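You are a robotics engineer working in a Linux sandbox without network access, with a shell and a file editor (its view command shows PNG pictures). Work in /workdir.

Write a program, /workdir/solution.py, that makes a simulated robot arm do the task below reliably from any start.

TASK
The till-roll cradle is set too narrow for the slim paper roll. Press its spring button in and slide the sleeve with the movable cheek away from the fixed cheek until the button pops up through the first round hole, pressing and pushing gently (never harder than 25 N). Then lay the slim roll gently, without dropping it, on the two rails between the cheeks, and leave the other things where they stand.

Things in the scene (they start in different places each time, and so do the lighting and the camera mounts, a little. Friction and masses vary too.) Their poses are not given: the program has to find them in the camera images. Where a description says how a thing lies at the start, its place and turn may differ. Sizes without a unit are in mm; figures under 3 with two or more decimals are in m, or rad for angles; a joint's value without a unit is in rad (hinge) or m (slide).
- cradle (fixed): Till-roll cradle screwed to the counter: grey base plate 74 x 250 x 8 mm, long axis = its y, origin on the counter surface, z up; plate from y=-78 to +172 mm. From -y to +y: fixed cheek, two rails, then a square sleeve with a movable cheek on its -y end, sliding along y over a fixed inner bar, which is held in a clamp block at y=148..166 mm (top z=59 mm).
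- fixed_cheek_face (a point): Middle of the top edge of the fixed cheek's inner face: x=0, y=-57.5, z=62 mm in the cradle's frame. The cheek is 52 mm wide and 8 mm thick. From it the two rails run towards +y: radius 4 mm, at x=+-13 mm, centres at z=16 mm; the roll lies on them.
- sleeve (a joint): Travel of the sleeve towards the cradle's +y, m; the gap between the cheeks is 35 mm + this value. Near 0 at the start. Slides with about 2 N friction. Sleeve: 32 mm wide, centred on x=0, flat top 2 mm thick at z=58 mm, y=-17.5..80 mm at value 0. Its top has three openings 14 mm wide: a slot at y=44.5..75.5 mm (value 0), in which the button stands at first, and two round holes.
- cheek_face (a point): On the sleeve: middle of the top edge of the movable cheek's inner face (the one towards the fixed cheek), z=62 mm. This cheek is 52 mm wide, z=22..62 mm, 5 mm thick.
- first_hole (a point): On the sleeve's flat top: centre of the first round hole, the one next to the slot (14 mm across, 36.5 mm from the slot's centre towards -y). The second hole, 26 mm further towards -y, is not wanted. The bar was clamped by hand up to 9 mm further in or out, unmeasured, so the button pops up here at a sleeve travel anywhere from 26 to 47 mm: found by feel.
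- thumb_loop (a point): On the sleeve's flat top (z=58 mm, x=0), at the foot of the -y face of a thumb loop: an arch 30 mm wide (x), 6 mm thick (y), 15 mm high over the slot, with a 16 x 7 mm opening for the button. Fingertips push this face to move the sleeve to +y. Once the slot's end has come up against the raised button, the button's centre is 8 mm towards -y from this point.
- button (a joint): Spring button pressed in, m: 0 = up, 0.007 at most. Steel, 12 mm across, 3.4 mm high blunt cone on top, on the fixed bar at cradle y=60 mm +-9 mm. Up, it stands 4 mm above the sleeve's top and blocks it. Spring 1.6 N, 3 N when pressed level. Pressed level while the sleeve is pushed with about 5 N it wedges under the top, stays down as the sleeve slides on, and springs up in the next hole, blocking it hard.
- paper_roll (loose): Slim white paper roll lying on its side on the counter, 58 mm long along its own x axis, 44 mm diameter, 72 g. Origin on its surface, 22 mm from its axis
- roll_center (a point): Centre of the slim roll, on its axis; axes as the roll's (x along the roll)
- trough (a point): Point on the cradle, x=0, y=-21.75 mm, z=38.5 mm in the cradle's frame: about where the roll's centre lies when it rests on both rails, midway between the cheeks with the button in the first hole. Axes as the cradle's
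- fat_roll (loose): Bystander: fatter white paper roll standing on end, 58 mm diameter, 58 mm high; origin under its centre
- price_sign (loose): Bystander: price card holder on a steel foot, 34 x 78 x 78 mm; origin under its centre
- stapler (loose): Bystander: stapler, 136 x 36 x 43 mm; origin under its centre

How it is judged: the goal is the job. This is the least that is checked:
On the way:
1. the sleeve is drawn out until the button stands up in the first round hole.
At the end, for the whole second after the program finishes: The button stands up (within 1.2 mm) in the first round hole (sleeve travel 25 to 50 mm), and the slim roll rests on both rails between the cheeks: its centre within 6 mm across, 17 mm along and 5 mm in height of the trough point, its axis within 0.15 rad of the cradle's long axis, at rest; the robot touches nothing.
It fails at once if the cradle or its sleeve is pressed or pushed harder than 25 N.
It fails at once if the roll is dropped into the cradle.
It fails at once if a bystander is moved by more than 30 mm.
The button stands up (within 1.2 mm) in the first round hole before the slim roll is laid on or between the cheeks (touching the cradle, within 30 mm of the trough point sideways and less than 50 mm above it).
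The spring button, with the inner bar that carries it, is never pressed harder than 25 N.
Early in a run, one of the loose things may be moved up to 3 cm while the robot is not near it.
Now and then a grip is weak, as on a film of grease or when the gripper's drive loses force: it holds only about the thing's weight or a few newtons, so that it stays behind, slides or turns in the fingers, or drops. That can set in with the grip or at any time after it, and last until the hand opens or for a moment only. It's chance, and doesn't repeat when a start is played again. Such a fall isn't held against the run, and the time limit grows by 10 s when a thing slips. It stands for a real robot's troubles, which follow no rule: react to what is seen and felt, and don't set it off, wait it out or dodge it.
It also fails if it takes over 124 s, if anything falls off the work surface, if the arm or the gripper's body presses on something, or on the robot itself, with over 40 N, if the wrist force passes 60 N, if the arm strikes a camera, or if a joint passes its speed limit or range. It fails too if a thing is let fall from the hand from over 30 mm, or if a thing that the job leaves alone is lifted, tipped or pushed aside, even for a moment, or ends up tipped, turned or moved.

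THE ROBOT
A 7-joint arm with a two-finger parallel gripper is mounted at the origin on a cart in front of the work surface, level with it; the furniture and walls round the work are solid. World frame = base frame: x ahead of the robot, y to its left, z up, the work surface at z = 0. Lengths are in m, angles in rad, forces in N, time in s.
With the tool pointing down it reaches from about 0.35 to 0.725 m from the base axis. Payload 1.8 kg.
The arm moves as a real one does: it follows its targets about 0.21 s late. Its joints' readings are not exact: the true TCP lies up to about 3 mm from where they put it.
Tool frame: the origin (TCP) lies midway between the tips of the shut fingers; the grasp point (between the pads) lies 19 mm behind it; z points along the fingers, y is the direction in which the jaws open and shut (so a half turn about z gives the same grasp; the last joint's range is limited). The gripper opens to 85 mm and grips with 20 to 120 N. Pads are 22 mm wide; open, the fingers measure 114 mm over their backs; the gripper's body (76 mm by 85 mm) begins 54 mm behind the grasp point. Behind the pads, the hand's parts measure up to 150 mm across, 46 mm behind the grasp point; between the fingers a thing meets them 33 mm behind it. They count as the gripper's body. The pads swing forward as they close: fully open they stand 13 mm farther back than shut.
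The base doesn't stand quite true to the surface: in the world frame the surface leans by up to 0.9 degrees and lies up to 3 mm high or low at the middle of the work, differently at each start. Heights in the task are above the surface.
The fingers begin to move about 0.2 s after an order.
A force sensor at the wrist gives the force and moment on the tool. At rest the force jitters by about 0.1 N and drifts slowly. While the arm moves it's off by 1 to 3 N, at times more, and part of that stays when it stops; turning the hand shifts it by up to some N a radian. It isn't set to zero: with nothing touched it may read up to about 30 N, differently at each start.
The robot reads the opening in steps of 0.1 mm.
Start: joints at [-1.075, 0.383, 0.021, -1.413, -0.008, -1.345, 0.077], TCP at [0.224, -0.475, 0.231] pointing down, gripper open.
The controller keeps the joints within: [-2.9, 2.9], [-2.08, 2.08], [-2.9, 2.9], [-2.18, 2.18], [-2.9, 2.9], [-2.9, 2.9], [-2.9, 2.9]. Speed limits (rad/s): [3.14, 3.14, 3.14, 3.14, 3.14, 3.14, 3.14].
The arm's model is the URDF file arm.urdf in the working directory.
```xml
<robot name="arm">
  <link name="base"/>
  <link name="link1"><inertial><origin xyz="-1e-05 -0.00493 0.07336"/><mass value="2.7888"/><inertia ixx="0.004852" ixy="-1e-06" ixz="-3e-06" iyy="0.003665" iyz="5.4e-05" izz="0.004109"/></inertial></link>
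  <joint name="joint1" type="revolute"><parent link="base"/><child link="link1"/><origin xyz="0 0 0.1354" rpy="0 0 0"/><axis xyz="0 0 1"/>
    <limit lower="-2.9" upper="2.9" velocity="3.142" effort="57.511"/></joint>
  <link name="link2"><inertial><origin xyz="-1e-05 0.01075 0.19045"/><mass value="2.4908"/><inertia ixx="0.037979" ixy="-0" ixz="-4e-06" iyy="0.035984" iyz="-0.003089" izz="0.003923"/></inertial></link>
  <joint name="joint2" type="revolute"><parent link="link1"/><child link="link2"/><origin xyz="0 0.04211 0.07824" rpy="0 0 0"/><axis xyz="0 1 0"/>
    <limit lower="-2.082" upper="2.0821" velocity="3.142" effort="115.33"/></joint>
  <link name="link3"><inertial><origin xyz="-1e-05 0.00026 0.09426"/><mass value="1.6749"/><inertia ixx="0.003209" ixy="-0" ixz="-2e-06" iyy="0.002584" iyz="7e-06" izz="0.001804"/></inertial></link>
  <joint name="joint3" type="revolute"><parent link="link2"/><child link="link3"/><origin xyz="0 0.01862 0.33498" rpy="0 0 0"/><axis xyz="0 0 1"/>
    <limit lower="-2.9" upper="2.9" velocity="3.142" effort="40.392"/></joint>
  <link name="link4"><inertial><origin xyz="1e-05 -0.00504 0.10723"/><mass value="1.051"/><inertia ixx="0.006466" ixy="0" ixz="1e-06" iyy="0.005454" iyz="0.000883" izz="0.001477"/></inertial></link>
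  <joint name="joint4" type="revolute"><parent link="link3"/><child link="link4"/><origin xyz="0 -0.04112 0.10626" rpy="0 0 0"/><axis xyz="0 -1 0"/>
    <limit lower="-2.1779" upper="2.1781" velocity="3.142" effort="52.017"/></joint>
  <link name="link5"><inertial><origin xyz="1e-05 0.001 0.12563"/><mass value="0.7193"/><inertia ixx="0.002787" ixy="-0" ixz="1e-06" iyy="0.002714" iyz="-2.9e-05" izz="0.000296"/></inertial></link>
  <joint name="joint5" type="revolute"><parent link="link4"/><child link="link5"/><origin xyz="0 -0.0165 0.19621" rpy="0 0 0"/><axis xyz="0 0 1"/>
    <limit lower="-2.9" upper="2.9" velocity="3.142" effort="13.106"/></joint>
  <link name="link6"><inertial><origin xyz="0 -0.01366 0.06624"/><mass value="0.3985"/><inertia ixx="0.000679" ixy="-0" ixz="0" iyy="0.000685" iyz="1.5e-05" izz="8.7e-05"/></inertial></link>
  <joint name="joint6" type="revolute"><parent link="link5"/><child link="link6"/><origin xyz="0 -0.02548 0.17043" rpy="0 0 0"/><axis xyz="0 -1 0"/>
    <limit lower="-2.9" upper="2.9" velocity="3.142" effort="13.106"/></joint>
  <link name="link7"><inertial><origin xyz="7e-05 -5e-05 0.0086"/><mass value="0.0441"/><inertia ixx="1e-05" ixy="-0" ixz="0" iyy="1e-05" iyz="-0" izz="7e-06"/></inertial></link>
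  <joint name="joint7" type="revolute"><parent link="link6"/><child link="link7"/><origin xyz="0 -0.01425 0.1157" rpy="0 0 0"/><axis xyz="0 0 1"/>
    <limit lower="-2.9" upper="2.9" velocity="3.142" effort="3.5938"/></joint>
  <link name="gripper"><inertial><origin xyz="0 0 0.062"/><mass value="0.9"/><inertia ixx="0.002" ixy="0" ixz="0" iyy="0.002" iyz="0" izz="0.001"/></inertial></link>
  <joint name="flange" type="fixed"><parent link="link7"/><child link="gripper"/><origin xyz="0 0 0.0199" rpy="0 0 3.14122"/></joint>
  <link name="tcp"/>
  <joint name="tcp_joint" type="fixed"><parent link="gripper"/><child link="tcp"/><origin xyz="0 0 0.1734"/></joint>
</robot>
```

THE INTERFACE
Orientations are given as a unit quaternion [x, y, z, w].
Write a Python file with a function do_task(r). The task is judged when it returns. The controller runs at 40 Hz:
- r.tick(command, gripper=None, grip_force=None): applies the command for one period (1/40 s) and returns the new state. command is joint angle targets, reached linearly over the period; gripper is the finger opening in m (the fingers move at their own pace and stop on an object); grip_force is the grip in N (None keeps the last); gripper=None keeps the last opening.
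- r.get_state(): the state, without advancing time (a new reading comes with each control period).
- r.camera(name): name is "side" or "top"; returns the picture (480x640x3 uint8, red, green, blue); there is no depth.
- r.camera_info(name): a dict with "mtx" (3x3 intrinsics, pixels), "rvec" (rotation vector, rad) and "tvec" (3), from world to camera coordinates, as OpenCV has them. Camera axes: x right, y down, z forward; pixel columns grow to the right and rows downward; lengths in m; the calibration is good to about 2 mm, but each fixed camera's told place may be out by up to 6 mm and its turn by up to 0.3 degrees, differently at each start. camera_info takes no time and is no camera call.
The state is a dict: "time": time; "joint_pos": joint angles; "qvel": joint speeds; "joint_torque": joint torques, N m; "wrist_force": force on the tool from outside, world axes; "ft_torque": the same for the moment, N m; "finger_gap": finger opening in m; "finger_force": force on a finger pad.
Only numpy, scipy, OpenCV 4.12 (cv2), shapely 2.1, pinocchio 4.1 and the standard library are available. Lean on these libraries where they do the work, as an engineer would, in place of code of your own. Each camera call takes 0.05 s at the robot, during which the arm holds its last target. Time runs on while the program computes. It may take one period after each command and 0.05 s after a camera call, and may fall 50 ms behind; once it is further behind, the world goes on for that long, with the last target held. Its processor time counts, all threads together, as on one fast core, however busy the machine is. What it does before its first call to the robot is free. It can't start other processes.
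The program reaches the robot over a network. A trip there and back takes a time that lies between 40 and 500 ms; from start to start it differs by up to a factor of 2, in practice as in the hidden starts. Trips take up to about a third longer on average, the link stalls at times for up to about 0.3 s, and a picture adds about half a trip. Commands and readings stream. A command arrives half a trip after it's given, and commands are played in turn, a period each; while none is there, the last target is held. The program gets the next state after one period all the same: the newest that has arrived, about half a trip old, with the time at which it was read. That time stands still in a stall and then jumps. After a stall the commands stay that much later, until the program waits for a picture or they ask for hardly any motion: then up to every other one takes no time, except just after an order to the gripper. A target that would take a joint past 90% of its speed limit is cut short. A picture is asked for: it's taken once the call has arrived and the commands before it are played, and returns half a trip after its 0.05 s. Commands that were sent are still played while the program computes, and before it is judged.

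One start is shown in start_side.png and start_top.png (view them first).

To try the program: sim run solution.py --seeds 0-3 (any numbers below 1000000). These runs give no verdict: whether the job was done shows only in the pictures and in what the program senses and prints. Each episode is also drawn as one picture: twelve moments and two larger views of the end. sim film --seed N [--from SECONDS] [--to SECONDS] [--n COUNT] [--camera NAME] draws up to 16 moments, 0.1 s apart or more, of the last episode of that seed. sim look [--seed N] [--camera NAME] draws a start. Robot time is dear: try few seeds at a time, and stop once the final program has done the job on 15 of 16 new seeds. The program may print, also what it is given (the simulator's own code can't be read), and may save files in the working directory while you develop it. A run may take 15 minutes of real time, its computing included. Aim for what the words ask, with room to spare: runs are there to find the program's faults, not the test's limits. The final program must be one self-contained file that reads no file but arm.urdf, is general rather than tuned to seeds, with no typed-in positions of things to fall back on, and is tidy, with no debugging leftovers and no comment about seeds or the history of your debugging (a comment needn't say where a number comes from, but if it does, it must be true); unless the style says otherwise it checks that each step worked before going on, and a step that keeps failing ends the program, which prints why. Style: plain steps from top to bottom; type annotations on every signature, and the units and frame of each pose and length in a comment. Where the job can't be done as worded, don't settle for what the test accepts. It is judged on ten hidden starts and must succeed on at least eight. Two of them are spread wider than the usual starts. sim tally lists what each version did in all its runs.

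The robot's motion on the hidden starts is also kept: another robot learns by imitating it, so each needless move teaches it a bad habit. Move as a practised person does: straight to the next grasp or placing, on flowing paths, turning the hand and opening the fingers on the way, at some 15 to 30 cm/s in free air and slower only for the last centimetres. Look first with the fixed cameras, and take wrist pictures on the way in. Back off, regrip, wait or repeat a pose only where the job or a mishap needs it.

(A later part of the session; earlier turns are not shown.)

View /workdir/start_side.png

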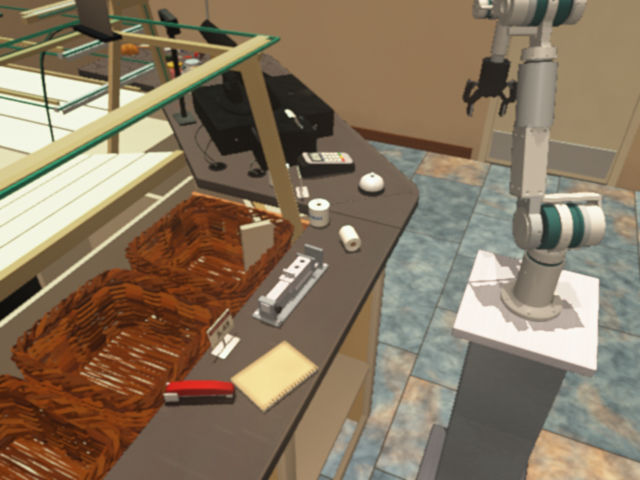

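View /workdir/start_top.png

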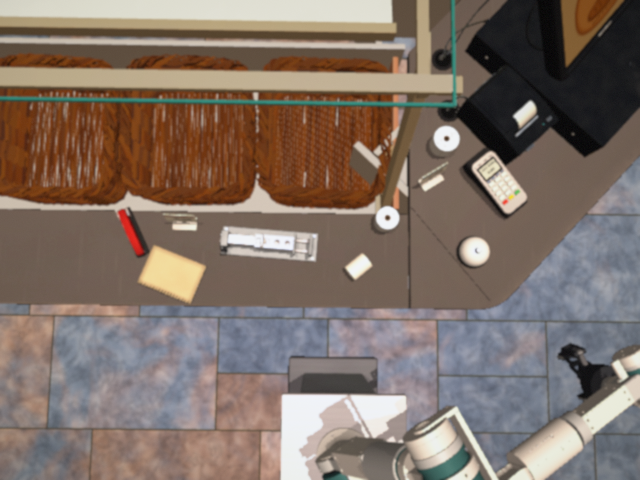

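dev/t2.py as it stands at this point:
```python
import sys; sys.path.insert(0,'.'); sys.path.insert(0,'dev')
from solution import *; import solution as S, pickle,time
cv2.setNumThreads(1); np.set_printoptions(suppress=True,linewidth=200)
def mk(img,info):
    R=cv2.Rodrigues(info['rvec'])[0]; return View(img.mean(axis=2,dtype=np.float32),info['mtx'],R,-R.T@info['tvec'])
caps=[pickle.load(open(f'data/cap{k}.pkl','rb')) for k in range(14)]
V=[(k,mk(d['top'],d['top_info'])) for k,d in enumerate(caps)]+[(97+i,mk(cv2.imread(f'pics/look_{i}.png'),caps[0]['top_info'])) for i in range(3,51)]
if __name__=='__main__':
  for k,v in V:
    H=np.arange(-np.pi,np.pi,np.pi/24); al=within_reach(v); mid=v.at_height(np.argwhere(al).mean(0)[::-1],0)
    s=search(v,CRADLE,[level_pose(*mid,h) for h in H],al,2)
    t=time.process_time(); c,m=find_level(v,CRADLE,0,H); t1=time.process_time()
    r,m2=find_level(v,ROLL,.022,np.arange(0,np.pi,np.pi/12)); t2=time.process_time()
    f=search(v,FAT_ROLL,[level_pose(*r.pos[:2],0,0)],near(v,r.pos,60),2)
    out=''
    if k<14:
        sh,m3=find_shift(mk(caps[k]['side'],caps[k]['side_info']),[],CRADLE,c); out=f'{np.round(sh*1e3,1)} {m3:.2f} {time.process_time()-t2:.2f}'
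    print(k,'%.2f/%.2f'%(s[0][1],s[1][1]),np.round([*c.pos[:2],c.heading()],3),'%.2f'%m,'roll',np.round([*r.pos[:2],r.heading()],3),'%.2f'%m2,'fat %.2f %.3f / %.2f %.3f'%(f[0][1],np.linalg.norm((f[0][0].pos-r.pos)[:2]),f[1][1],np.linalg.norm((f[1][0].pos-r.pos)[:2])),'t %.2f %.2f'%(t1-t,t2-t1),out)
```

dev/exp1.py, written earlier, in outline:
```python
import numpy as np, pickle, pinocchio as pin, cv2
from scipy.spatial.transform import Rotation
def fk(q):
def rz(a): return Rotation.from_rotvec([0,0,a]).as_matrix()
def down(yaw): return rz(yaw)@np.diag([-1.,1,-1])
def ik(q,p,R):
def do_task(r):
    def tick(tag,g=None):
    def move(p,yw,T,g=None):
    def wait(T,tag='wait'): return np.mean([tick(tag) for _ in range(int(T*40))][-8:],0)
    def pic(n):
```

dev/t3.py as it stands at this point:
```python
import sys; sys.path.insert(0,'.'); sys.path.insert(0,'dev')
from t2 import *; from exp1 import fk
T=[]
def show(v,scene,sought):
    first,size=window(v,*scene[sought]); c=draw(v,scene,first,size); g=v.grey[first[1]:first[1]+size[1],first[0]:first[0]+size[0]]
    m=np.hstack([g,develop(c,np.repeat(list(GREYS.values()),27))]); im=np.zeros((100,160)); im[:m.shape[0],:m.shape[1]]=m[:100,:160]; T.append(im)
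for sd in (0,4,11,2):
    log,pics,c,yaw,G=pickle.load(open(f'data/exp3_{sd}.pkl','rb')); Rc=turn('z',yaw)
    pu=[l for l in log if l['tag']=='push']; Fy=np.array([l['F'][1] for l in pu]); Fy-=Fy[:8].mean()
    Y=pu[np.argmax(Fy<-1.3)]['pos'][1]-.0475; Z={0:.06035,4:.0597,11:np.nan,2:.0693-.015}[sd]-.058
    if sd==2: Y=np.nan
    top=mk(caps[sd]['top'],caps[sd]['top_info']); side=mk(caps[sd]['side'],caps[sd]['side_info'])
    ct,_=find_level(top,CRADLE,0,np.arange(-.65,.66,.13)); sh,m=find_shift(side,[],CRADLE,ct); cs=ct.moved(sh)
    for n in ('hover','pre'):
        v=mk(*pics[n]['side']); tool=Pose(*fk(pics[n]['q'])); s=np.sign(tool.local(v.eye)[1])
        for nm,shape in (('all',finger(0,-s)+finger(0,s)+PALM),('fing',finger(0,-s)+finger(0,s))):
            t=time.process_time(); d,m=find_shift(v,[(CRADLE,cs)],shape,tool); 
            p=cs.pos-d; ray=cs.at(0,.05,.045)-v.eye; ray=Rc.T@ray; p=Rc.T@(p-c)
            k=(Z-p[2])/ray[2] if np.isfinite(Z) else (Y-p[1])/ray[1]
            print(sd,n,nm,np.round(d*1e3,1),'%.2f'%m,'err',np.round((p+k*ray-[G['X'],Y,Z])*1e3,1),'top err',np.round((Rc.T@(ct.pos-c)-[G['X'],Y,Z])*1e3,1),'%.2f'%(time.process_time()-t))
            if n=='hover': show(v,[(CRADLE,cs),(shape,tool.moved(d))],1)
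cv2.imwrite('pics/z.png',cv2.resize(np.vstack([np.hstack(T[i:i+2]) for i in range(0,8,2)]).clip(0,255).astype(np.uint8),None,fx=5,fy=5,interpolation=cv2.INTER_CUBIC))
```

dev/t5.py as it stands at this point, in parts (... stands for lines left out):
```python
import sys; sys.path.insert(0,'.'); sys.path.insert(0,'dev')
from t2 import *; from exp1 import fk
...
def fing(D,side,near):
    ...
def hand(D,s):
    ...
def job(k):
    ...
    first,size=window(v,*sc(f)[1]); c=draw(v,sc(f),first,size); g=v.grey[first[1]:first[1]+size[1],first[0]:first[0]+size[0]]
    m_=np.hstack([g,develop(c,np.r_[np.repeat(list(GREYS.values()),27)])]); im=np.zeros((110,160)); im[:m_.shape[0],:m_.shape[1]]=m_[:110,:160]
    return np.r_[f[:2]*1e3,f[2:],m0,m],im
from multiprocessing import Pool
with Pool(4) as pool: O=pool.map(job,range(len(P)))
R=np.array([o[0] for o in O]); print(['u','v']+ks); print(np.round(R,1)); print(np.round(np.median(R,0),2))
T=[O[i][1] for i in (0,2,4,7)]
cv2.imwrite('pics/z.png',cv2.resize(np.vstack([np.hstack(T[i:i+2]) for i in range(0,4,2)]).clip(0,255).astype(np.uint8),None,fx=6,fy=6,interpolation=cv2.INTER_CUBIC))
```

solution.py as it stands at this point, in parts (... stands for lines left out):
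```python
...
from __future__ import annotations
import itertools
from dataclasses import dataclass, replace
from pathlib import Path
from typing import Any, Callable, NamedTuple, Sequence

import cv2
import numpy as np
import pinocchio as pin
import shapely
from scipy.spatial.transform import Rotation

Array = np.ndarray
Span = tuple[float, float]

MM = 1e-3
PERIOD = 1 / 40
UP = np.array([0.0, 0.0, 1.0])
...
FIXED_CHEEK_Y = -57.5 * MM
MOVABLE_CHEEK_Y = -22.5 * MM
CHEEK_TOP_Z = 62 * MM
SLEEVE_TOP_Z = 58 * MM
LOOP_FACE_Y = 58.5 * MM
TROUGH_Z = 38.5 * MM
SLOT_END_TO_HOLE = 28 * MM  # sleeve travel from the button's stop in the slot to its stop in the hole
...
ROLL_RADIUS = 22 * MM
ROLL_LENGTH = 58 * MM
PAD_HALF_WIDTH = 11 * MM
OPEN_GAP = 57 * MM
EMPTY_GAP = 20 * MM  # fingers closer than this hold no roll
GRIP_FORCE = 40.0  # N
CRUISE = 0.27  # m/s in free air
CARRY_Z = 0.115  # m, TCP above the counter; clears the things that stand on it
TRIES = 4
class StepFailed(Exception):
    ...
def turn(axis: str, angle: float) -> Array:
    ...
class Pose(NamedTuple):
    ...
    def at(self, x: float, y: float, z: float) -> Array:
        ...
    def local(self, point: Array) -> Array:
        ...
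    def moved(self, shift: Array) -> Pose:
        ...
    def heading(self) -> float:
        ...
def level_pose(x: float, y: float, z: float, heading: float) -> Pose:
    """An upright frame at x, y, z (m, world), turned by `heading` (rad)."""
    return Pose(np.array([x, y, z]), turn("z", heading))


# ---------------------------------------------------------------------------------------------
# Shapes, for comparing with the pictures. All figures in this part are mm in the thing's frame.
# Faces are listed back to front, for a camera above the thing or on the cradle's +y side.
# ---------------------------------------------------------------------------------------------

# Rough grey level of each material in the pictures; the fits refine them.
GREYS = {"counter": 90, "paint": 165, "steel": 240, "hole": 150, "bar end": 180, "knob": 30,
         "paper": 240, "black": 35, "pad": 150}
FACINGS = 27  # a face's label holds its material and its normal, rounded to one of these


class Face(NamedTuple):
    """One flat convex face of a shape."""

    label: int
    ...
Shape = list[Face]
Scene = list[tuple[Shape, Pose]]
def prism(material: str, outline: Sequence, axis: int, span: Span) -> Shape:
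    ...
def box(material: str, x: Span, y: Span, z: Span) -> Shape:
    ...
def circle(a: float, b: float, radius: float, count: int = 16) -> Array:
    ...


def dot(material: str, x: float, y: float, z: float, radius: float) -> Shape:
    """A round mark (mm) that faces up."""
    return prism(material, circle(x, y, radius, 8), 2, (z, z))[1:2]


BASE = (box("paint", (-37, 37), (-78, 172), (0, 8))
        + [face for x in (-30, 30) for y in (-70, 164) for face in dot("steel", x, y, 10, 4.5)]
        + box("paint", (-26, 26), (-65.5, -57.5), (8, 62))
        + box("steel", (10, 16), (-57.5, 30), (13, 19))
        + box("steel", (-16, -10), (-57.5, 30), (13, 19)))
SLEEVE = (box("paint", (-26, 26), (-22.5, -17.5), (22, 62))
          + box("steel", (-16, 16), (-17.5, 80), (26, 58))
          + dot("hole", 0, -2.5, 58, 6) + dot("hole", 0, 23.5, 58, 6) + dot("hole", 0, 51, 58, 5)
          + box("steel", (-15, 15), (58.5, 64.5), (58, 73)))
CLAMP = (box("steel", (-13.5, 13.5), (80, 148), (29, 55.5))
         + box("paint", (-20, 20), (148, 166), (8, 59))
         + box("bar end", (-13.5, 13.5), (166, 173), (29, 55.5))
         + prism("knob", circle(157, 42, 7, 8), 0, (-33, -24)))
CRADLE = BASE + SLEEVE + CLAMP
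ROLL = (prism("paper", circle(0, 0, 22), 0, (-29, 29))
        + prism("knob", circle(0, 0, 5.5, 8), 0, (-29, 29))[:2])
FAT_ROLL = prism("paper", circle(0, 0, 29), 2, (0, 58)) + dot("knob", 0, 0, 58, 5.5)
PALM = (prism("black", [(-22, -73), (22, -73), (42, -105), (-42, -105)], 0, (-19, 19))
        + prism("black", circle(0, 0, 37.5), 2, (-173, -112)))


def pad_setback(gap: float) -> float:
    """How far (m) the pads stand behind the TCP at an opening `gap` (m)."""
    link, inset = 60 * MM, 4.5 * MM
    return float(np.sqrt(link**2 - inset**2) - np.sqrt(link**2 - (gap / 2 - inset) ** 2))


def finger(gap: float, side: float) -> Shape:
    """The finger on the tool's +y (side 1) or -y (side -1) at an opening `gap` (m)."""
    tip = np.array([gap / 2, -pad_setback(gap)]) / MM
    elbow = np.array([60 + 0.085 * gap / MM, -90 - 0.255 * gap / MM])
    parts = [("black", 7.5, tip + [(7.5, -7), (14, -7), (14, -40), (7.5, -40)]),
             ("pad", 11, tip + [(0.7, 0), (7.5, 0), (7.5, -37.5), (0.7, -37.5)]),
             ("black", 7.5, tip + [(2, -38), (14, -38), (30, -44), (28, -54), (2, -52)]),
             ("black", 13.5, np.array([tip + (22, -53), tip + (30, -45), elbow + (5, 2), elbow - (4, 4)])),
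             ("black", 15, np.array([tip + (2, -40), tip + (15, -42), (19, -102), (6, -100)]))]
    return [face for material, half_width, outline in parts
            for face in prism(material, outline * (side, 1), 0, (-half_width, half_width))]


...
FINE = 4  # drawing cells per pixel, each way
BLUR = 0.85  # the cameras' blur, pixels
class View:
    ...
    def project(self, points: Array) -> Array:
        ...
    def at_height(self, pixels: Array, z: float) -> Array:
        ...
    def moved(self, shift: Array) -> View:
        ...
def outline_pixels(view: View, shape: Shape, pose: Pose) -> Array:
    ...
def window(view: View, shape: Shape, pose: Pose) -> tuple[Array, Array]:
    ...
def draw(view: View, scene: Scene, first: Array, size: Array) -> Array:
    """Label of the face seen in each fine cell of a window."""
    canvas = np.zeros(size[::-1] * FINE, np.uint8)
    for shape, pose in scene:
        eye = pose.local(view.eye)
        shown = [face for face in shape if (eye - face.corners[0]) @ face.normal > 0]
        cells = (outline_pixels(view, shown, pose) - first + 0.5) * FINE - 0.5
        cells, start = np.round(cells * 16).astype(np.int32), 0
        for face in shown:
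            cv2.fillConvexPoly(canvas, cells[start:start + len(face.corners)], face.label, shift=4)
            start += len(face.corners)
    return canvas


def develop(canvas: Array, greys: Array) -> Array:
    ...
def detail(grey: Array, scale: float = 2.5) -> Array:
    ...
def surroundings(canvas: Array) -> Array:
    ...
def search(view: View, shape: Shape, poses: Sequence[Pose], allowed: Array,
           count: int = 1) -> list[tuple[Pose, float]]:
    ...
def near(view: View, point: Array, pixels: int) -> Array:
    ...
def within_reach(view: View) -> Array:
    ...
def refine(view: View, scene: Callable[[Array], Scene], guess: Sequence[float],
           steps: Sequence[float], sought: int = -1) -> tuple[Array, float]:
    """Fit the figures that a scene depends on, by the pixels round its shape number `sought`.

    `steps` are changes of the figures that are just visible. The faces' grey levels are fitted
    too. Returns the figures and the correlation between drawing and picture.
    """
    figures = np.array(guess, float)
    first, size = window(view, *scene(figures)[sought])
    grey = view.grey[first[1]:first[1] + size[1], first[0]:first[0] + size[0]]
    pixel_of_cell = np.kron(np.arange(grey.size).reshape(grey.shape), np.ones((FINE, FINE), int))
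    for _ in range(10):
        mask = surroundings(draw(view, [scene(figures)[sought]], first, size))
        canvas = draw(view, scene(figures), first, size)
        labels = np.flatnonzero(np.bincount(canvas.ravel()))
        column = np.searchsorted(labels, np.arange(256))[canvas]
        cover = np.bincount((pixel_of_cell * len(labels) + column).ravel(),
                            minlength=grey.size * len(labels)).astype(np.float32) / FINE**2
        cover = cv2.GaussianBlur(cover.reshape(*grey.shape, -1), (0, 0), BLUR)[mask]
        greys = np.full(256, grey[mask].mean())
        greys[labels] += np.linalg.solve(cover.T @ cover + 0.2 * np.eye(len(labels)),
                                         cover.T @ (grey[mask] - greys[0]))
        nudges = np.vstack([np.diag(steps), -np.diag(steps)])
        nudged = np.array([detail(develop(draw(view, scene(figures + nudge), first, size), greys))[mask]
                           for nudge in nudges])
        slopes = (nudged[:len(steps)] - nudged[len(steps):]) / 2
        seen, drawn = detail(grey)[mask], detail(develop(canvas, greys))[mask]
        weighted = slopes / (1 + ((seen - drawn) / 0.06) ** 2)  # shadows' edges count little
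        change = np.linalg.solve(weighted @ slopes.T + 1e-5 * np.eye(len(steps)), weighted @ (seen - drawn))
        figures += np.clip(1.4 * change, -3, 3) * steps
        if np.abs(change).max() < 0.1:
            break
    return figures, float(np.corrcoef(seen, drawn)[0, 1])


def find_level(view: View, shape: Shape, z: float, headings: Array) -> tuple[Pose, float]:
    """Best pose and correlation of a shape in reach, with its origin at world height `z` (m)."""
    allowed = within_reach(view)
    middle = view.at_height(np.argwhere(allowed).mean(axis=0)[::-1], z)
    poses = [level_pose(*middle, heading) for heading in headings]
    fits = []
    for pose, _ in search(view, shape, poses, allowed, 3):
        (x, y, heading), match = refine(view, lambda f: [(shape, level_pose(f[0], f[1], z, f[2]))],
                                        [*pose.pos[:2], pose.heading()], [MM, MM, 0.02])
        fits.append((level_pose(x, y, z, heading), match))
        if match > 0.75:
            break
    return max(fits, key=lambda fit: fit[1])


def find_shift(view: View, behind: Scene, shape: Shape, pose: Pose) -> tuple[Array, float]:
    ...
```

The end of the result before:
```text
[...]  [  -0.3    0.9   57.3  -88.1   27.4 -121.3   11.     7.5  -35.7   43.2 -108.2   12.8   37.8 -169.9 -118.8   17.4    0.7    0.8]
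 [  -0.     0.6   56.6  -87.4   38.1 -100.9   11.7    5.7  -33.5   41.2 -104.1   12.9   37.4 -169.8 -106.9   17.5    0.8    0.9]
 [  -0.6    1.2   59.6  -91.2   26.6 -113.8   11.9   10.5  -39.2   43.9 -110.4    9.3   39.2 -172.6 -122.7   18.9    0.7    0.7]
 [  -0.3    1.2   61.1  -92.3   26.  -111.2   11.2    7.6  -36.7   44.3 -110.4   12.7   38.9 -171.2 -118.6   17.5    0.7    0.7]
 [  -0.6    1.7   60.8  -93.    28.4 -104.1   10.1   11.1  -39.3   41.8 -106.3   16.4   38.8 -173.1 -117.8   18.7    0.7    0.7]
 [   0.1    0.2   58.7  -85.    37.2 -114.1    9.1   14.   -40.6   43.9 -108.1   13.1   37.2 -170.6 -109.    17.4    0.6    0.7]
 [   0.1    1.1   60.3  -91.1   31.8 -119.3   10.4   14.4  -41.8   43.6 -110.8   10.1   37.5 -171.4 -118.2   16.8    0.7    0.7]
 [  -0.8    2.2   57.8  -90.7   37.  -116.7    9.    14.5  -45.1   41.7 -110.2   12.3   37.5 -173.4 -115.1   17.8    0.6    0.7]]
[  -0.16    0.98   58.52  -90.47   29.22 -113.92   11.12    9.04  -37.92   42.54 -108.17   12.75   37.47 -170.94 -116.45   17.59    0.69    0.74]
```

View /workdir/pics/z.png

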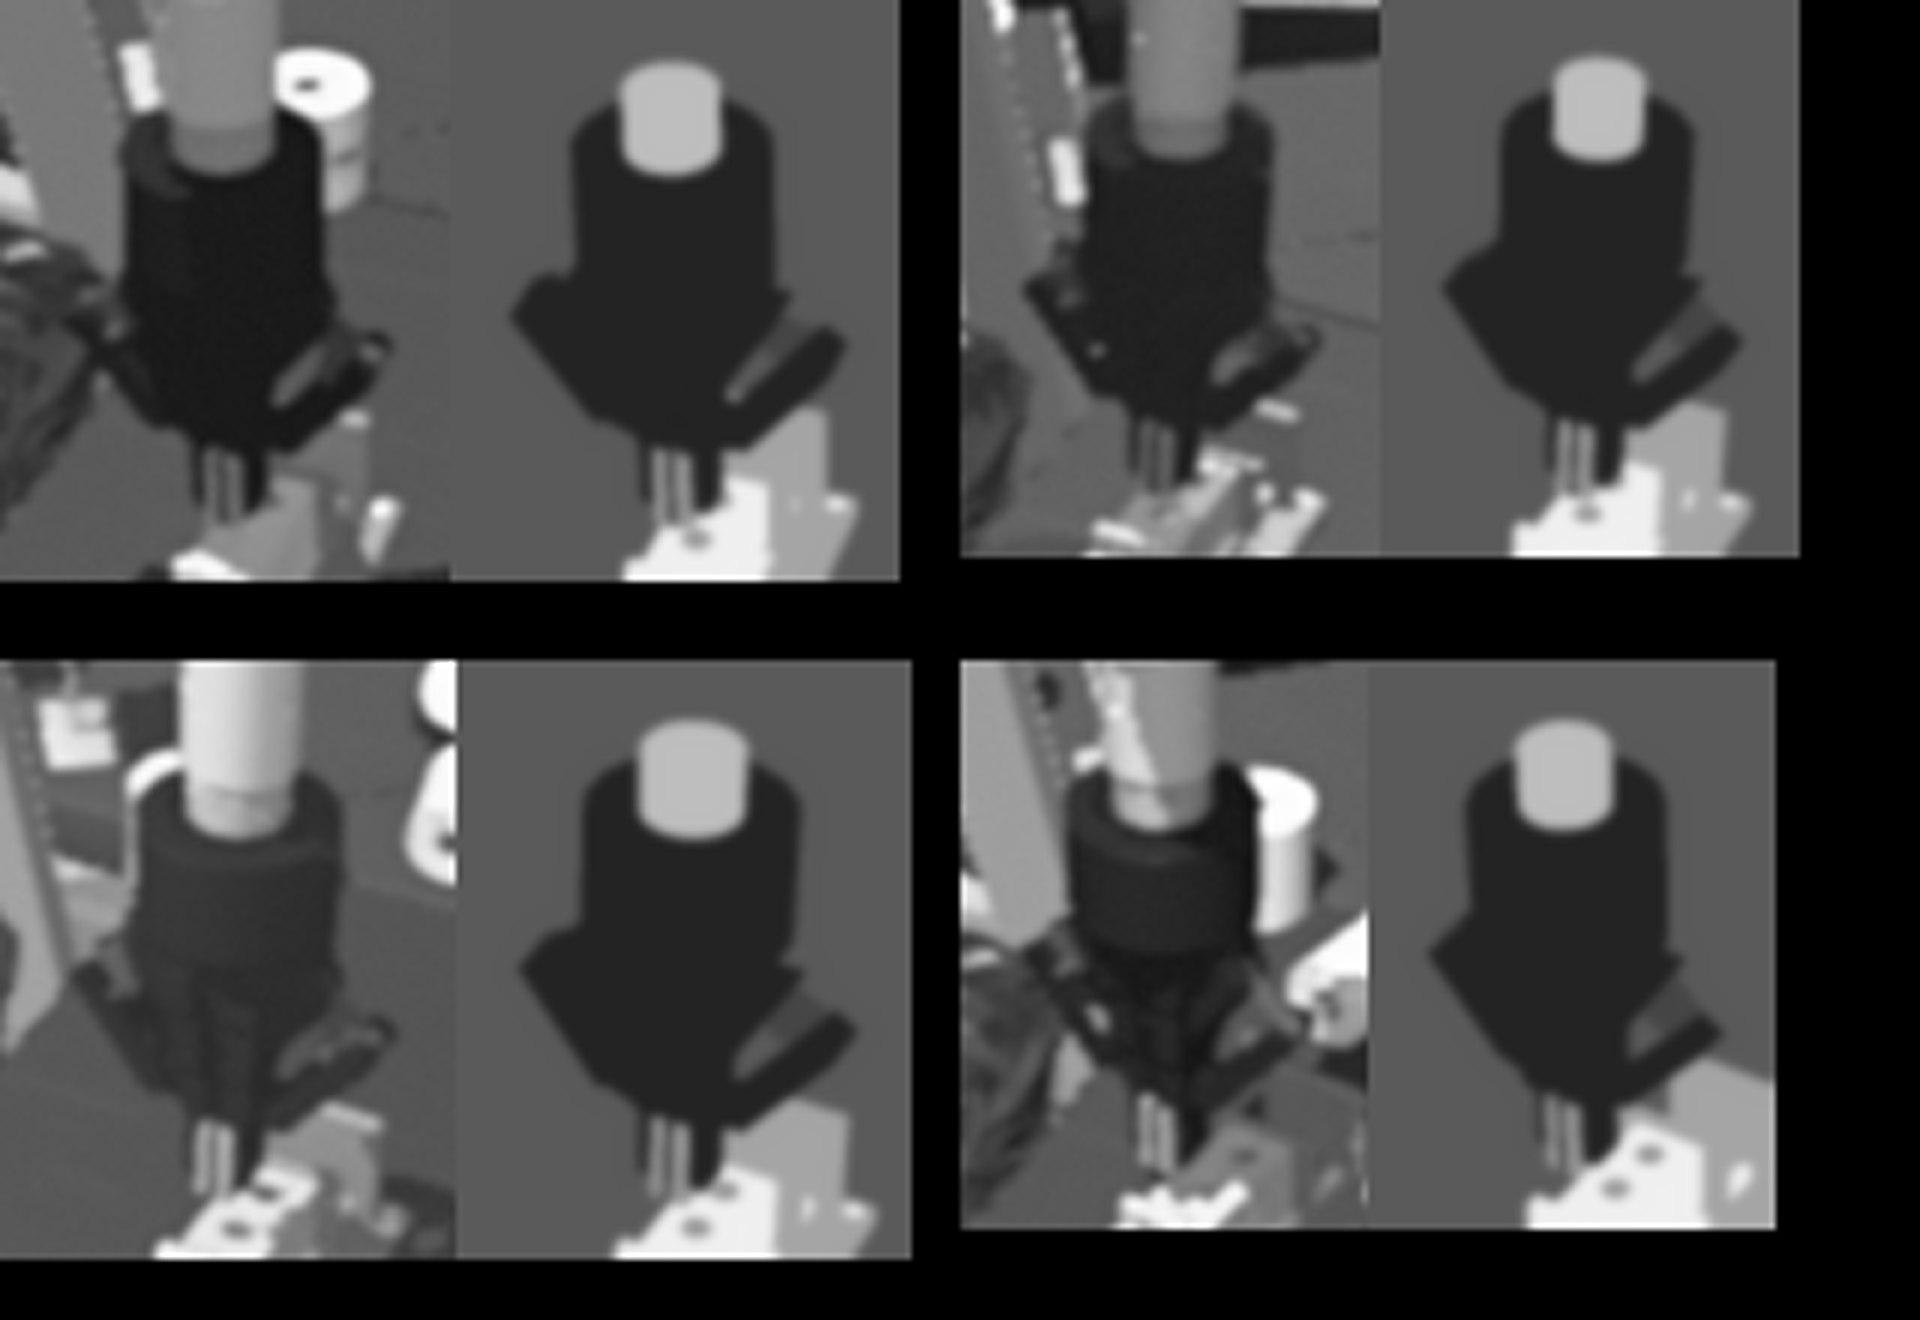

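```bash
cd /workdir; python - <<'E'
s=open('solution.py').read()
a=s.index('GREYS = {'); b=s.index('FACINGS = 27')
s=s[:a]+'''GREYS = {"counter": 90, "paint": 165, "steel": 240, "hole": 150, "bar end": 180, "knob": 30,
         "paper": 240, "core": 90, "black": 35, "rubber": 30, "pad": 150, "knuckle": 70, "wrist": 180}
'''+s[b:]
a=s.index('BASE = ('); b=s.index('def pad_setback')
s=s[:a]+'''BASE = (box("paint", (-37, 37), (-78, 172), (0, 8))
        + [face for x in (-29, 29) for y in (-68, 162) for face in dot("steel", x, y, 10.5, 5)]
        + box("paint", (-26, 26), (-65.5, -57.5), (8, 62))
        + box("steel", (10, 16), (-57.5, 45), (13, 19))
        + box("steel", (-16, -10), (-57.5, 45), (13, 19)))
SLEEVE = (box("paint", (-26, 26), (-22.5, -17.5), (22, 62))
          + box("steel", (-16, 16), (-17.5, 80), (26, 58))
          + dot("hole", 0, -2.5, 58, 5.5) + dot("hole", 0, 23.5, 58, 5.5) + dot("hole", 0, 51, 58, 5)
          + box("steel", (-15, 15), (58.5, 64.5), (58, 73)))
CLAMP = (box("steel", (-13, 13), (80, 148), (29, 55))
         + box("paint", (-20, 20), (148, 166), (8, 59))
         + box("bar end", (-13, 13), (166, 173), (29, 55))
         + prism("knob", circle(157, 42, 8.5, 8), 0, (-33, -25)))
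CRADLE = BASE + SLEEVE + CLAMP
ROLL = (prism("paper", circle(0, 0, 22), 0, (-29, 29))
        + prism("core", circle(0, 0, 6, 8), 0, (-29, 29))[:2])
FAT_ROLL = prism("paper", circle(0, 0, 29), 2, (0, 58)) + dot("core", 0, 0, 58, 6)
PALM = (prism("black", [(-22, -73), (22, -73), (42, -108), (-42, -108)], 0, (-13, 13))
        + prism("black", circle(0, 0, 37.5), 2, (-171, -116))
        + prism("wrist", circle(0, 0, 18), 2, (-196, -171)))


'''+s[b:]
a=s.index('def finger('); b=s.index('# ----',a)
s=s[:a]+'''def finger(gap: float, side: float, from_outside: bool) -> Shape:
    """The finger on the tool's +y (side 1) or -y (side -1) at an opening `gap` (m)."""
    tip = np.array([gap / 2, -pad_setback(gap)]) / MM
    elbow = np.array([58.5 + 0.1 * gap / MM, -90.5 - 0.25 * gap / MM])
    layers = [("rubber", 11, tip + [(0, 0), (1.2, 0), (1.2, -37.5), (0, -37.5)]),
              ("pad", 11, tip + [(1.2, 0), (7.5, 0), (7.5, -37.5), (1.2, -37.5)]),
              ("black", 7.5, tip + [(7.5, -7), (14, -7), (14, -40), (7.5, -40)])]
    links = [("black", 7.5, tip + [(2, -38), (14, -38), (30, -44), (28, -54), (2, -52)]),
             ("knuckle", 5, [elbow + (-4, 4), elbow + (2, -5), (30, -114), (38, -88)]),
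             ("black", 11, [tip + (22, -53), tip + (30, -45), elbow + (5, 2), elbow - (4, 4)]),
             ("black", 11, [tip + (1, -39), tip + (15, -39), (19, -102), (6, -100)])]
    return [face for material, half_width, outline in layers[::1 if from_outside else -1] + links
            for face in prism(material, np.multiply(outline, (side, 1)), 0, (-half_width, half_width))]


def hand_halves(gap: float, eye: Array) -> tuple[Shape, Shape]:
    """The parts of the hand behind and in front of what it holds, seen from `eye` (m, tool frame)."""
    side = np.copysign(1, eye[1])
    return finger(gap, -side, False), finger(gap, side, True) + PALM


'''+s[b:]
s=s.replace("np.zeros(size[::-1] * FINE, np.uint8)","np.zeros(size[::-1] * FINE, np.uint16)")
s=s.replace("np.arange(256))[canvas]","np.arange(labels[-1] + 1))[canvas]").replace("np.full(256, grey[mask].mean())","np.full(len(GREYS) * FACINGS, grey[mask].mean())")
open('solution.py','w').write(s)
s=open('dev/t3.py').read()
s=s.replace("(('all',finger(0,-s)+finger(0,s)+PALM),('fing',finger(0,-s)+finger(0,s)))","(('all',sum(hand_halves(0,tool.local(v.eye)),[])),)").replace("for n in ('hover','pre'):","for n in [n for n in ('hover','pre') if n in pics]:").replace("range(0,8,2)","range(0,4,2)")
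open('dev/t3.py','w').write(s)
E
OMP_NUM_THREADS=1 python dev/t3.py
```

```text
0 hover all [-1.   4.4 -5.2] 0.79 err [-2.1  3.5  0. ] top err [ 4.8  2.6 -2.3] 0.03
0 pre all [-1.2  4.5 -5.4] 0.81 err [-1.8  3.1  0. ] top err [ 4.8  2.6 -2.3] 0.03
4 hover all [ 1.5  2.1 -1.7] 0.81 err [-2.1  3.2  0. ] top err [-6.2  2.6 -1.7] 0.03
4 pre all [ 1.4  2.1 -1.7] 0.85 err [-2.   3.1  0. ] top err [-6.2  2.6 -1.7] 0.02
11 hover all [10.2  0.6  4.2] 0.73 err [-1.5  0.   nan] top err [-8.5 -2.6  nan] 0.03
11 pre all [10.1  0.5  4.1] 0.75 err [-1.3 -0.   nan] top err [-8.5 -2.6  nan] 0.03
2 hover all [ 9.1  6.8 -2.8] 0.72 err [-0.6  nan  0. ] top err [5.2 nan 3.7] 0.04
2 pre all [ 8.5  6.7 -3.1] 0.74 err [0.2 nan 0. ] top err [5.2 nan 3.7] 0.05
```

```bash
cd /workdir; python - <<'E'
s=open('solution.py').read()
# hand model sits 2.5 mm further back than first drawn
s=s.replace('''[(-22, -73), (22, -73), (42, -108), (-42, -108)]''','''[(-22, -75), (22, -75), (42, -110.5), (-42, -110.5)]''')
s=s.replace("(-171, -116)","(-173.5, -118.5)").replace("(-196, -171)","(-198.5, -173.5)")
s=s.replace("tip = np.array([gap / 2, -pad_setback(gap)]) / MM\n","tip = np.array([gap / 2, -pad_setback(gap)]) / MM - (0, 2.5)\n")
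s=s.replace("-90.5 - 0.25","-93 - 0.25").replace("(30, -114), (38, -88)","(30, -116.5), (38, -90.5)").replace("(19, -102), (6, -100)","(19, -104.5), (6, -102.5)")
s=s.replace("search(view, shape, poses, allowed, 3)","search(view, shape, poses, allowed, 5)")
s+='''

class Estimate:
    """Least-squares position (m, world) from measurements that each fix some directions."""

    def __init__(self) -> None:
        self.weight = np.zeros((3, 3))
        self.weighted_sum = np.zeros(3)

    def add(self, directions: Array, point: Array, error: float) -> None:
        """Along these unit vectors the position is that of `point`, give or take `error` (m)."""
        weight = np.atleast_2d(directions).T @ np.atleast_2d(directions) / error**2
        self.weight += weight
        self.weighted_sum += weight @ point

    def position(self) -> Array:
        """The best position (m, world) so far."""
        return np.linalg.solve(self.weight, self.weighted_sum)


# ---------------------------------------------------------------------------------------------
# Moving and feeling
# ---------------------------------------------------------------------------------------------

def hand_rotation(attitude: Array) -> Array:
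    """The tool's axes in the world for an attitude (rad)."""
    return Rotation.from_euler("ZXY", attitude).as_matrix() * (1, -1, -1)


class Waypoint(NamedTuple):
    """The end of one leg of a path."""

    pos: Array  # TCP, m, world
    attitude: Array  # rad
    speed: float = CRUISE  # m/s on this leg
    gap: float | None = None  # finger opening (m) to order as this leg begins


class Reading(NamedTuple):
    """What the arm reports at one moment."""

    time: float
    pos: Array  # TCP, m, world
    push: Array  # force that the tool exerts, N, world


class Arm:
    """Streams targets to the robot and keeps what it reports."""

    DRIVEN = [0, 1, 3, 4, 5, 6]  # the upper arm's twist stays as it starts

    def __init__(self, robot: Any) -> None:
        self.model = pin.buildModelFromUrdf(str(Path(__file__).with_name("arm.urdf")))
        self.data = self.model.createData()
        self.tcp = self.model.getFrameId("tcp")
        self.robot = robot
        self.state = robot.get_state()
        self.joints = np.array(self.state["joint_pos"])  # last targets, rad
        self.pos = self.tool().pos  # last TCP target, m, world
        self.attitude = Rotation.from_matrix(self.tool().rot * (1, -1, -1)).as_euler("ZXY")
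        self.lag = 0.7  # s from a command to the reading that shows it; measured on long moves
        self.zero_force = np.array(self.state["wrist_force"])
        self.zero_moment = np.array(self.state["ft_torque"])
        self.readings: list[Reading] = []

    def forward(self, joints: Array) -> Pose:
        """The tool frame at the joint angles (rad)."""
        pin.framesForwardKinematics(self.model, self.data, joints)
        placement = self.data.oMf[self.tcp]
        return Pose(placement.translation.copy(), placement.rotation.copy())

    def inverse(self, pos: Array, attitude: Array) -> Array:
        """Joint angles (rad) next to the last ones that put the TCP at `pos` (m, world)."""
        joints, rot = self.joints.copy(), hand_rotation(attitude)
        for _ in range(20):
            tool = self.forward(joints)
            error = np.r_[pos - tool.pos, pin.log3(rot @ tool.rot.T)]
            if np.abs(error).max() < 1e-6 and np.all(np.abs(joints) < self.model.upperPositionLimit - 0.02):
                return joints
            jacobian = pin.computeFrameJacobian(self.model, self.data, joints, self.tcp, pin.LOCAL_WORLD_ALIGNED)
            joints[self.DRIVEN] += np.linalg.solve(jacobian[:, self.DRIVEN], error)
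        raise StepFailed(f"the arm cannot reach {np.round(pos, 3)}")

    def tool(self) -> Pose:
        """The tool frame as last reported."""
        return self.forward(np.array(self.state["joint_pos"]))

    def upright(self, heading: float, pos: Array) -> Array:
        """Attitude pointing down at `pos` (m, world): `heading` or its reverse, whichever is less of a turn."""
        swing = np.arctan2(pos[1], pos[0]) - np.arctan2(self.pos[1], self.pos[0])
        least = (heading - self.attitude[0] + np.pi / 2) % np.pi - np.pi / 2
        last_joint = self.joints[6] + swing - least
        if abs(last_joint) > 2.7:
            least += np.copysign(np.pi, last_joint)
        return np.array([self.attitude[0] + least, 0.0, 0.0])

    def tick(self, gap: float | None = None) -> None:
        """Send the present target for one period, with a finger opening (m) if one is given."""
        self.joints = self.inverse(self.pos, self.attitude)
        self.state = self.robot.tick(self.joints, gap, None if gap is None else GRIP_FORCE)
        self.readings.append(Reading(self.state["time"], self.tool().pos,
                                     self.zero_force - self.state["wrist_force"]))

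    def hold(self, seconds: float, gap: float | None = None) -> None:
        """Keep the present target."""
        for _ in range(round(seconds / PERIOD)):
            self.tick(gap)

    def zero_sensor(self) -> None:
        """Take the wrist's readings as zero; the arm must be at rest and touch nothing."""
        states = []
        for _ in range(4):
            self.tick()
            states.append(self.state)
        self.zero_force = np.mean([state["wrist_force"] for state in states], axis=0)
        self.zero_moment = np.mean([state["ft_torque"] for state in states], axis=0)
        self.readings.clear()
        self.tick()

    def push(self) -> Array:
        """Force (N, world) that the tool exerts, smoothed a little."""
        return np.mean([reading.push for reading in self.readings[-3:]], axis=0)

    def stands(self, direction: Array) -> bool:
        """Whether the TCP has stopped advancing along a unit vector (world)."""
        now = self.readings[-1]
        before = next((old for old in reversed(self.readings) if old.time < now.time - 0.15), None)
        return before is not None and (now.pos - before.pos) @ direction < 0.3 * MM

    def holds_something(self) -> bool:
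        """Whether the closed fingers are still kept apart."""
        return self.state["finger_gap"] > EMPTY_GAP

    def look(self, camera: str) -> View:
        """Take a picture, with the camera placed as it is told."""
        picture, info = self.robot.camera(camera), self.robot.camera_info(camera)
        self.state = self.robot.get_state()
        rot = cv2.Rodrigues(np.array(info["rvec"]))[0]
        return View(picture.mean(axis=2, dtype=np.float32), np.array(info["mtx"]), rot,
                    -rot.T @ np.ravel(info["tvec"]))

    def move(self, *path: Waypoint, carrying: bool = False) -> bool:
        """Flow through the waypoints, rounding the corners. Brakes and returns False if the load is lost."""
        knots = np.array([np.r_[self.pos, self.attitude]] + [np.r_[way.pos, way.attitude] for way in path])
        legs = np.diff(knots, axis=0)
        speeds = [way.speed for way in path]
        durations = np.maximum(np.linalg.norm(legs[:, :3], axis=1) / speeds, np.abs(legs[:, 3:]).max(axis=1) / 1.3)
        starts = np.r_[0, np.cumsum(durations + 1e-6)]
        blend = np.interp(max(speeds), (0.05, CRUISE), (0.2, 0.55))  # s over which the velocity changes
        offsets, weights = np.linspace(0, blend, 41), np.hanning(41) / np.hanning(41).sum()
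        orders = [(start, way.gap) for start, way in zip(starts, path) if way.gap is not None]
        sent, lags, clock, pace = [], [], 0.0, 1.0
        while clock < starts[-1] + blend and pace > 0:
            if pace < 1 or (carrying and not self.holds_something()):
                pace -= PERIOD / 0.3
            clock += pace * PERIOD
            target = np.array([np.interp(clock - offsets, starts, column) @ weights for column in knots.T])
            self.pos, self.attitude = target[:3], target[3:]
            self.tick(orders.pop(0)[1] if orders and clock >= orders[0][0] else None)
            sent.append(self.pos)
            shown = int(np.argmin(np.linalg.norm(np.array(sent) - self.readings[-1].pos, axis=1)))
            if shown > 0 and np.linalg.norm(sent[shown] - sent[shown - 1]) > 0.1 * PERIOD:
                lags.append((len(sent) - shown) * PERIOD)
        if len(lags) > 20:
            self.lag = float(np.median(lags))
        return pace == 1

    def feel(self, axes: Array, want: Sequence[float], give: Sequence[float],
             until: Callable[[], bool], seconds: float) -> bool:
        """Advance so as to exert the force `want` (N, along `axes`) until a condition holds.

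        In one lag the target moves by `give` (mm/N, about the arm's own compliance) times the
        force still wanting, so a sudden stop brings about the wanted force and no more, however
        slow the link. Returns False if the time runs out.
        """
        for _ in range(round(seconds / PERIOD)):
            if self.readings[-1].time > self.readings[-4:][0].time:  # wait out a stalled link
                wanting = np.array(want) - self.push() @ axes
                self.pos = self.pos + axes @ (wanting * give) * MM * PERIOD / max(self.lag, 0.45)
            self.tick()
            if until():
                return True
        return False


# ---------------------------------------------------------------------------------------------
# The steps of the job
# ---------------------------------------------------------------------------------------------

@dataclass
class Cradle:
    """What is known of the cradle."""

    rot: Array  # its axes in the world
    in_top: Array  # its origin as the top camera places it, m, world
    in_side: Array  # its origin as the side camera places it, m, world
    origin: Estimate  # its origin as the arm finds it
    travel: float = 0.0  # of the sleeve, m

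    def pose(self) -> Pose:
        """The cradle frame."""
        return Pose(self.origin.position(), self.rot)

    def trough(self, z: float = TROUGH_Z) -> Array:
        """World point (m) midway between the cheeks, at `z` (m, cradle frame)."""
        return self.pose().at(0, (FIXED_CHEEK_Y + MOVABLE_CHEEK_Y + self.travel) / 2, z)

    def play(self) -> float:
        """Room (m) between each cheek and a centred roll."""
        return (MOVABLE_CHEEK_Y + self.travel - FIXED_CHEEK_Y - ROLL_LENGTH) / 2

    def scene(self) -> Scene:
        """Its base, sleeve and clamp as they now stand."""
        pose = self.pose()
        return [(BASE, pose), (SLEEVE, pose.moved(self.travel * self.rot[:, 1])), (CLAMP, pose)]

    def look(self, arm: Arm, camera: str) -> View:
        """A picture whose camera is moved so that it sees the cradle where the arm finds it."""
        return arm.look(camera).moved(self.pose().pos - (self.in_top if camera == "top" else self.in_side))


def find_cradle(arm: Arm) -> Cradle:
    """Find the cradle in both fixed cameras before the arm hides any of it."""
    top, side = arm.look("top"), arm.look("side")
    headings = np.array(sorted(np.arange(-24, 24) * np.pi / 24, key=abs))
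    for group in (headings[:9], headings[9:]):
        pose, match = find_level(top, CRADLE, 0.0, group)
        if match > 0.6:
            shift, match = find_shift(side, [], CRADLE, pose)
        if match > 0.6:
            origin = Estimate()
            origin.add(np.eye(3)[:2], pose.pos, 5 * MM)
            origin.add(UP, pose.pos, 2.7 * MM)
            return Cradle(pose.rot, pose.pos, pose.pos + shift, origin)
    raise StepFailed("the cradle is not to be seen")


def reach_over_sleeve(arm: Arm, cradle: Cradle) -> None:
    """Bring the shut fingertips over the sleeve, and there sight them against it from the side."""
    over = cradle.pose().at(0, 25 * MM, 84 * MM)
    attitude = arm.upright(cradle.pose().heading() + np.pi / 2, over)
    arm.move(Waypoint(cradle.pose().at(0, -30 * MM, 0.125), attitude, gap=0.0), Waypoint(over, attitude, 0.15))
    arm.hold(0.2)
    for _ in range(TRIES):
        side, tool = arm.look("side"), arm.tool()
        behind, in_front = hand_halves(0.0, tool.local(side.eye))
        shift, match = find_shift(side, [(CRADLE, Pose(cradle.in_side, cradle.rot))], behind + in_front, tool)
        if match > 0.45:
            ray = cradle.pose().at(0, 50 * MM, 45 * MM) - side.eye
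            cradle.origin.add(null_space([ray]).T, cradle.in_side - shift, 0.8 * MM)
            arm.zero_sensor()
            return
    raise StepFailed("the side camera does not show the hand over the sleeve")


def push_sleeve_to_stop(arm: Arm, cradle: Cradle) -> tuple[Array, Array]:
    """Push the thumb loop until the button blocks the sleeve.

    Returns the TCP (m, world) where it met the loop and where it stopped.
    """
    along, since, start = cradle.rot[:, 1], len(arm.readings), arm.pos

    def blocked() -> bool:
        return arm.push() @ along > 5 and arm.stands(along)

    arm.feel(cradle.rot, (0, 8.5, 0), (0, 1.0, 0),
             lambda: blocked() or (arm.tool().pos - start) @ along > 50 * MM, 15)
    if not blocked():
        raise StepFailed("the fingertips found no stop when pushing the thumb loop")
    # The loop was met where the force steps up to the sleeve's friction.
    readings = arm.readings[since:]
    excess = np.clip([reading.push @ along for reading in readings], 0, 2) - 1
    return readings[int(np.argmin(np.cumsum(excess)))].pos, readings[-1].pos


def press_button(arm: Arm, cradle: Cradle, stop: Array) -> None:
    """Ease off the loop from `stop` (TCP, m, world) and press the button level with the sleeve's top."""
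    pose = cradle.pose()
    x, y, z = pose.local(stop)
    arm.move(Waypoint(pose.at(x, y - 2 * MM, z), arm.attitude, 0.05),
             Waypoint(pose.at(x, y - 2 * MM, min(z, SLEEVE_TOP_Z + 3.5 * MM)), arm.attitude, 0.02))
    if not arm.feel(cradle.rot, (0, 0, -9), (0, 0, 0.18),
                    lambda: arm.push()[2] < -5.5 and arm.tool().pos[2] < stop[2] - 3 * MM, 8):
        raise StepFailed("the fingertips did not come down on the sleeve")


def slide_with_button_down(arm: Arm, cradle: Cradle, stop: Array) -> Array:
    """Keep pressing and push on from `stop` until blocked again; returns the TCP there (both m, world)."""
    along, began = cradle.rot[:, 1], arm.state["time"]

    def blocked() -> bool:
        past_slot = (arm.tool().pos - stop) @ along > 20 * MM
        stuck = arm.push() @ along > 9 and arm.state["time"] > began + 4
        return arm.stands(along) and (stuck or (past_slot and arm.push() @ along > 6))

    arm.feel(cradle.rot, (0, 10, -6), (0.12, 0.9, 0.07),
             lambda: blocked() or (arm.tool().pos - stop) @ along > 45 * MM, 15)
    end = arm.tool().pos
    arm.move(Waypoint(end + 1.5 * MM * UP, arm.attitude, 0.06))
    return end


def widen_cradle(arm: Arm, cradle: Cradle) -> None:
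    """Slide the sleeve out until the button has popped up in the first hole."""
    across, along = cradle.rot[:, 0], cradle.rot[:, 1]
    pushing_z = SLEEVE_TOP_Z + 9 * MM  # above the raised button, below the top of the loop
    arm.move(Waypoint(cradle.pose().at(0, 34 * MM, pushing_z), arm.attitude, 0.06))
    met, first_stop = push_sleeve_to_stop(arm, cradle)
    cradle.origin.add(along, met - (LOOP_FACE_Y - PAD_HALF_WIDTH) * along, 0.6 * MM)

    stop = first_stop
    for sideways in (0.0, 3 * MM, -3 * MM):
        if sideways or stop is not first_stop:
            y = cradle.pose().local(arm.pos)[1]
            arm.move(Waypoint(cradle.pose().at(sideways, y - 4 * MM, pushing_z), arm.attitude, 0.03))
            _, stop = push_sleeve_to_stop(arm, cradle)
        press_button(arm, cradle, stop)
        end = slide_with_button_down(arm, cradle, first_stop)
        cradle.origin.add(UP, end - SLEEVE_TOP_Z * UP, 0.4 * MM)
        slid = (end - first_stop) @ along
        if slid > SLOT_END_TO_HOLE + 14 * MM:
            raise StepFailed("the button did not catch in the first hole")
        if slid > SLOT_END_TO_HOLE - 4 * MM:
            # The fingertips may trail the loop a little, so the sleeve went at least the whole step.
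            cradle.travel = (first_stop - met) @ along + max(slid, SLOT_END_TO_HOLE)
            print(f"The button is in the first hole; sleeve travel {cradle.travel / MM:.1f} mm.")
            return
        print("The button did not go under the sleeve's top; pressing again.")
    raise StepFailed("the sleeve stays blocked although the button is pressed")
'''
s=s.replace("from scipy.spatial.transform","from scipy.linalg import null_space\nfrom scipy.spatial.transform")
s=s.replace("if sideways or stop is not first_stop:","if sideways:").replace("    across, along = cradle.rot[:, 0], cradle.rot[:, 1]\n    pushing_z","    along = cradle.rot[:, 1]\n    pushing_z")
open('solution.py','w').write(s)
E
cat > dev/t6.py <<'E'
import sys; sys.path.insert(0,'.'); sys.path.insert(0,'dev')
from t2 import *; from exp1 import fk
# fat roll vs bell, flipped cradle, roll in hand
for k,v in V[::2]+[V[53]]:
    r,m2=find_level(v,ROLL,.022,np.arange(0,np.pi,np.pi/12)); o=''
    for p,sc in search(v,FAT_ROLL,[level_pose(*r.pos[:2],0,0)],near(v,r.pos,55)&~near(v,r.pos,14),3):
        f,m=refine(v,lambda f:[(FAT_ROLL,level_pose(*f,0,0))],p.pos[:2],[MM,MM]); o+=' | %.2f %.2f %s'%(sc,m,np.round(f,2))
    c,m=find_level(v,CRADLE,0,np.pi+np.arange(-4,5)*np.pi/24)
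    print(k,'flip %.2f'%m,o)
E
OMP_NUM_THREADS=1 python dev/t6.py
```

```text
0 flip 0.67  | 0.58 0.51 [ 0.52 -0.33] | 0.36 0.39 [ 0.32 -0.25] | 0.35 0.39 [ 0.54 -0.19]
2 flip 0.49  | 0.86 0.87 [ 0.61 -0.16] | 0.39 0.25 [ 0.65 -0.1 ] | 0.37 0.41 [ 0.54 -0.19]
4 flip 0.55  | 0.57 0.51 [ 0.51 -0.33] | 0.33 0.26 [ 0.53 -0.12] | 0.32 0.54 [ 0.53 -0.19]
6 flip 0.48  | 0.64 0.54 [ 0.53 -0.33] | 0.35 0.34 [ 0.31 -0.21] | 0.32 0.40 [ 0.31 -0.27]
8 flip 0.48  | 0.34 0.49 [ 0.41 -0.19] | 0.33 0.23 [ 0.53 -0.13] | 0.33 0.24 [ 0.38 -0.16]
10 flip 0.57  | 0.85 0.91 [ 0.59 -0.19] | 0.34 0.23 [ 0.64 -0.1 ] | 0.30 0.19 [ 0.52 -0.16]
12 flip 0.77  | 0.65 0.49 [ 0.51 -0.33] | 0.62 0.63 [ 0.75 -0.37] | 0.52 0.47 [ 0.69 -0.41]
100 flip 0.45  | 0.72 0.61 [ 0.53 -0.29] | 0.35 0.38 [ 0.55 -0.15] | 0.34 0.51 [ 0.41 -0.15]
102 flip 0.31  | 0.83 0.89 [ 0.62 -0.17] | 0.59 0.60 [ 0.56 -0.33] | 0.36 0.37 [ 0.46 -0.19]
104 flip 0.44  | 0.53 0.43 [ 0.55 -0.33] | 0.39 0.47 [ 0.56 -0.19] | 0.32 0.26 [ 0.56 -0.13]
106 flip 0.60  | 0.80 0.91 [ 0.59 -0.08] | 0.54 0.41 [ 0.51 -0.29] | 0.40 0.34 [ 0.59 -0.27]
108 flip 0.49  | 0.82 0.89 [ 0.61 -0.16] | 0.58 0.53 [ 0.53 -0.33] | 0.31 0.49 [ 0.45 -0.19]
110 flip 0.43  | 0.83 0.90 [ 0.6 -0.1] | 0.41 0.30 [ 0.53 -0.18] | 0.37 0.20 [ 0.64 -0.09]
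112 flip 0.61  | 0.63 0.53 [ 0.52 -0.33] | 0.37 0.45 [ 0.31 -0.26] | 0.32 0.50 [ 0.53 -0.19]
114 flip 0.54  | 0.34 0.33 [ 0.33 -0.18] | 0.33 0.23 [ 0.55 -0.12] | 0.32 0.52 [ 0.5  -0.18]
116 flip 0.46  | 0.86 0.58 [ 0.6  -0.08] | 0.33 0.31 [ 0.53 -0.09] | 0.31 0.27 [ 0.44 -0.09]
118 flip 0.71  | 0.82 0.93 [ 0.61 -0.1 ] | 0.37 0.27 [ 0.42 -0.1 ] | 0.31 0.49 [ 0.55 -0.03]
120 flip 0.73  | 0.72 0.88 [ 0.62 -0.08] | 0.62 0.53 [ 0.54 -0.29] | 0.33 0.24 [ 0.55 -0.09]
122 flip 0.56  | 0.82 0.93 [ 0.63 -0.15] | 0.36 0.19 [ 0.67 -0.07] | 0.30 0.53 [ 0.44 -0.16]
124 flip 0.57  | 0.66 0.88 [ 0.6  -0.11] | 0.60 0.53 [ 0.52 -0.33] | 0.43 0.31 [ 0.68 -0.23]
126 flip 0.65  | 0.84 0.90 [ 0.61 -0.18] | 0.36 0.20 [ 0.67 -0.07] | 0.32 0.38 [ 0.57 -0.22]
128 flip 0.63  | 0.83 0.84 [ 0.6 -0.2] | 0.37 0.32 [ 0.44 -0.1 ] | 0.33 0.39 [ 0.44 -0.17]
130 flip 0.55  | 0.70 0.54 [ 0.56 -0.29] | 0.66 0.90 [ 0.63 -0.08] | 0.35 0.42 [ 0.63 -0.15]
132 flip 0.44  | 0.68 0.90 [ 0.62 -0.08] | 0.65 0.63 [ 0.52 -0.3 ] | 0.39 0.19 [ 0.7  -0.26]
134 flip 0.52  | 0.37 0.33 [ 0.41 -0.12] | 0.37 0.40 [ 0.34 -0.28] | 0.36 0.41 [ 0.31 -0.27]
136 flip 0.57  | 0.68 0.57 [ 0.53 -0.3 ] | 0.33 0.25 [ 0.54 -0.22] | 0.33 0.14 [ 0.38 -0.24]
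138 flip 0.70  | 0.62 0.57 [ 0.51 -0.31] | 0.34 0.44 [ 0.31 -0.23] | 0.32 0.36 [ 0.31 -0.17]
140 flip 0.39  | 0.60 0.60 [ 0.54 -0.29] | 0.34 0.56 [ 0.46 -0.07] | 0.32 0.23 [ 0.42 -0.27]
142 flip 0.50  | 0.75 0.92 [ 0.57 -0.16] | 0.62 0.53 [ 0.51 -0.3 ] | 0.38 0.47 [ 0.4  -0.15]
144 flip 0.39  | 0.33 0.35 [ 0.33 -0.17] | 0.32 0.49 [ 0.49 -0.16] | 0.32 0.23 [ 0.54 -0.1 ]
146 flip 0.44  | 0.80 0.94 [ 0.63 -0.18] | 0.60 0.55 [ 0.55 -0.31] | 0.35 0.30 [ 0.55 -0.11]
139 flip 0.31  | 0.77 0.92 [ 0.59 -0.17] | 0.66 0.59 [ 0.5  -0.32] | 0.40 0.38 [ 0.7  -0.21]
```

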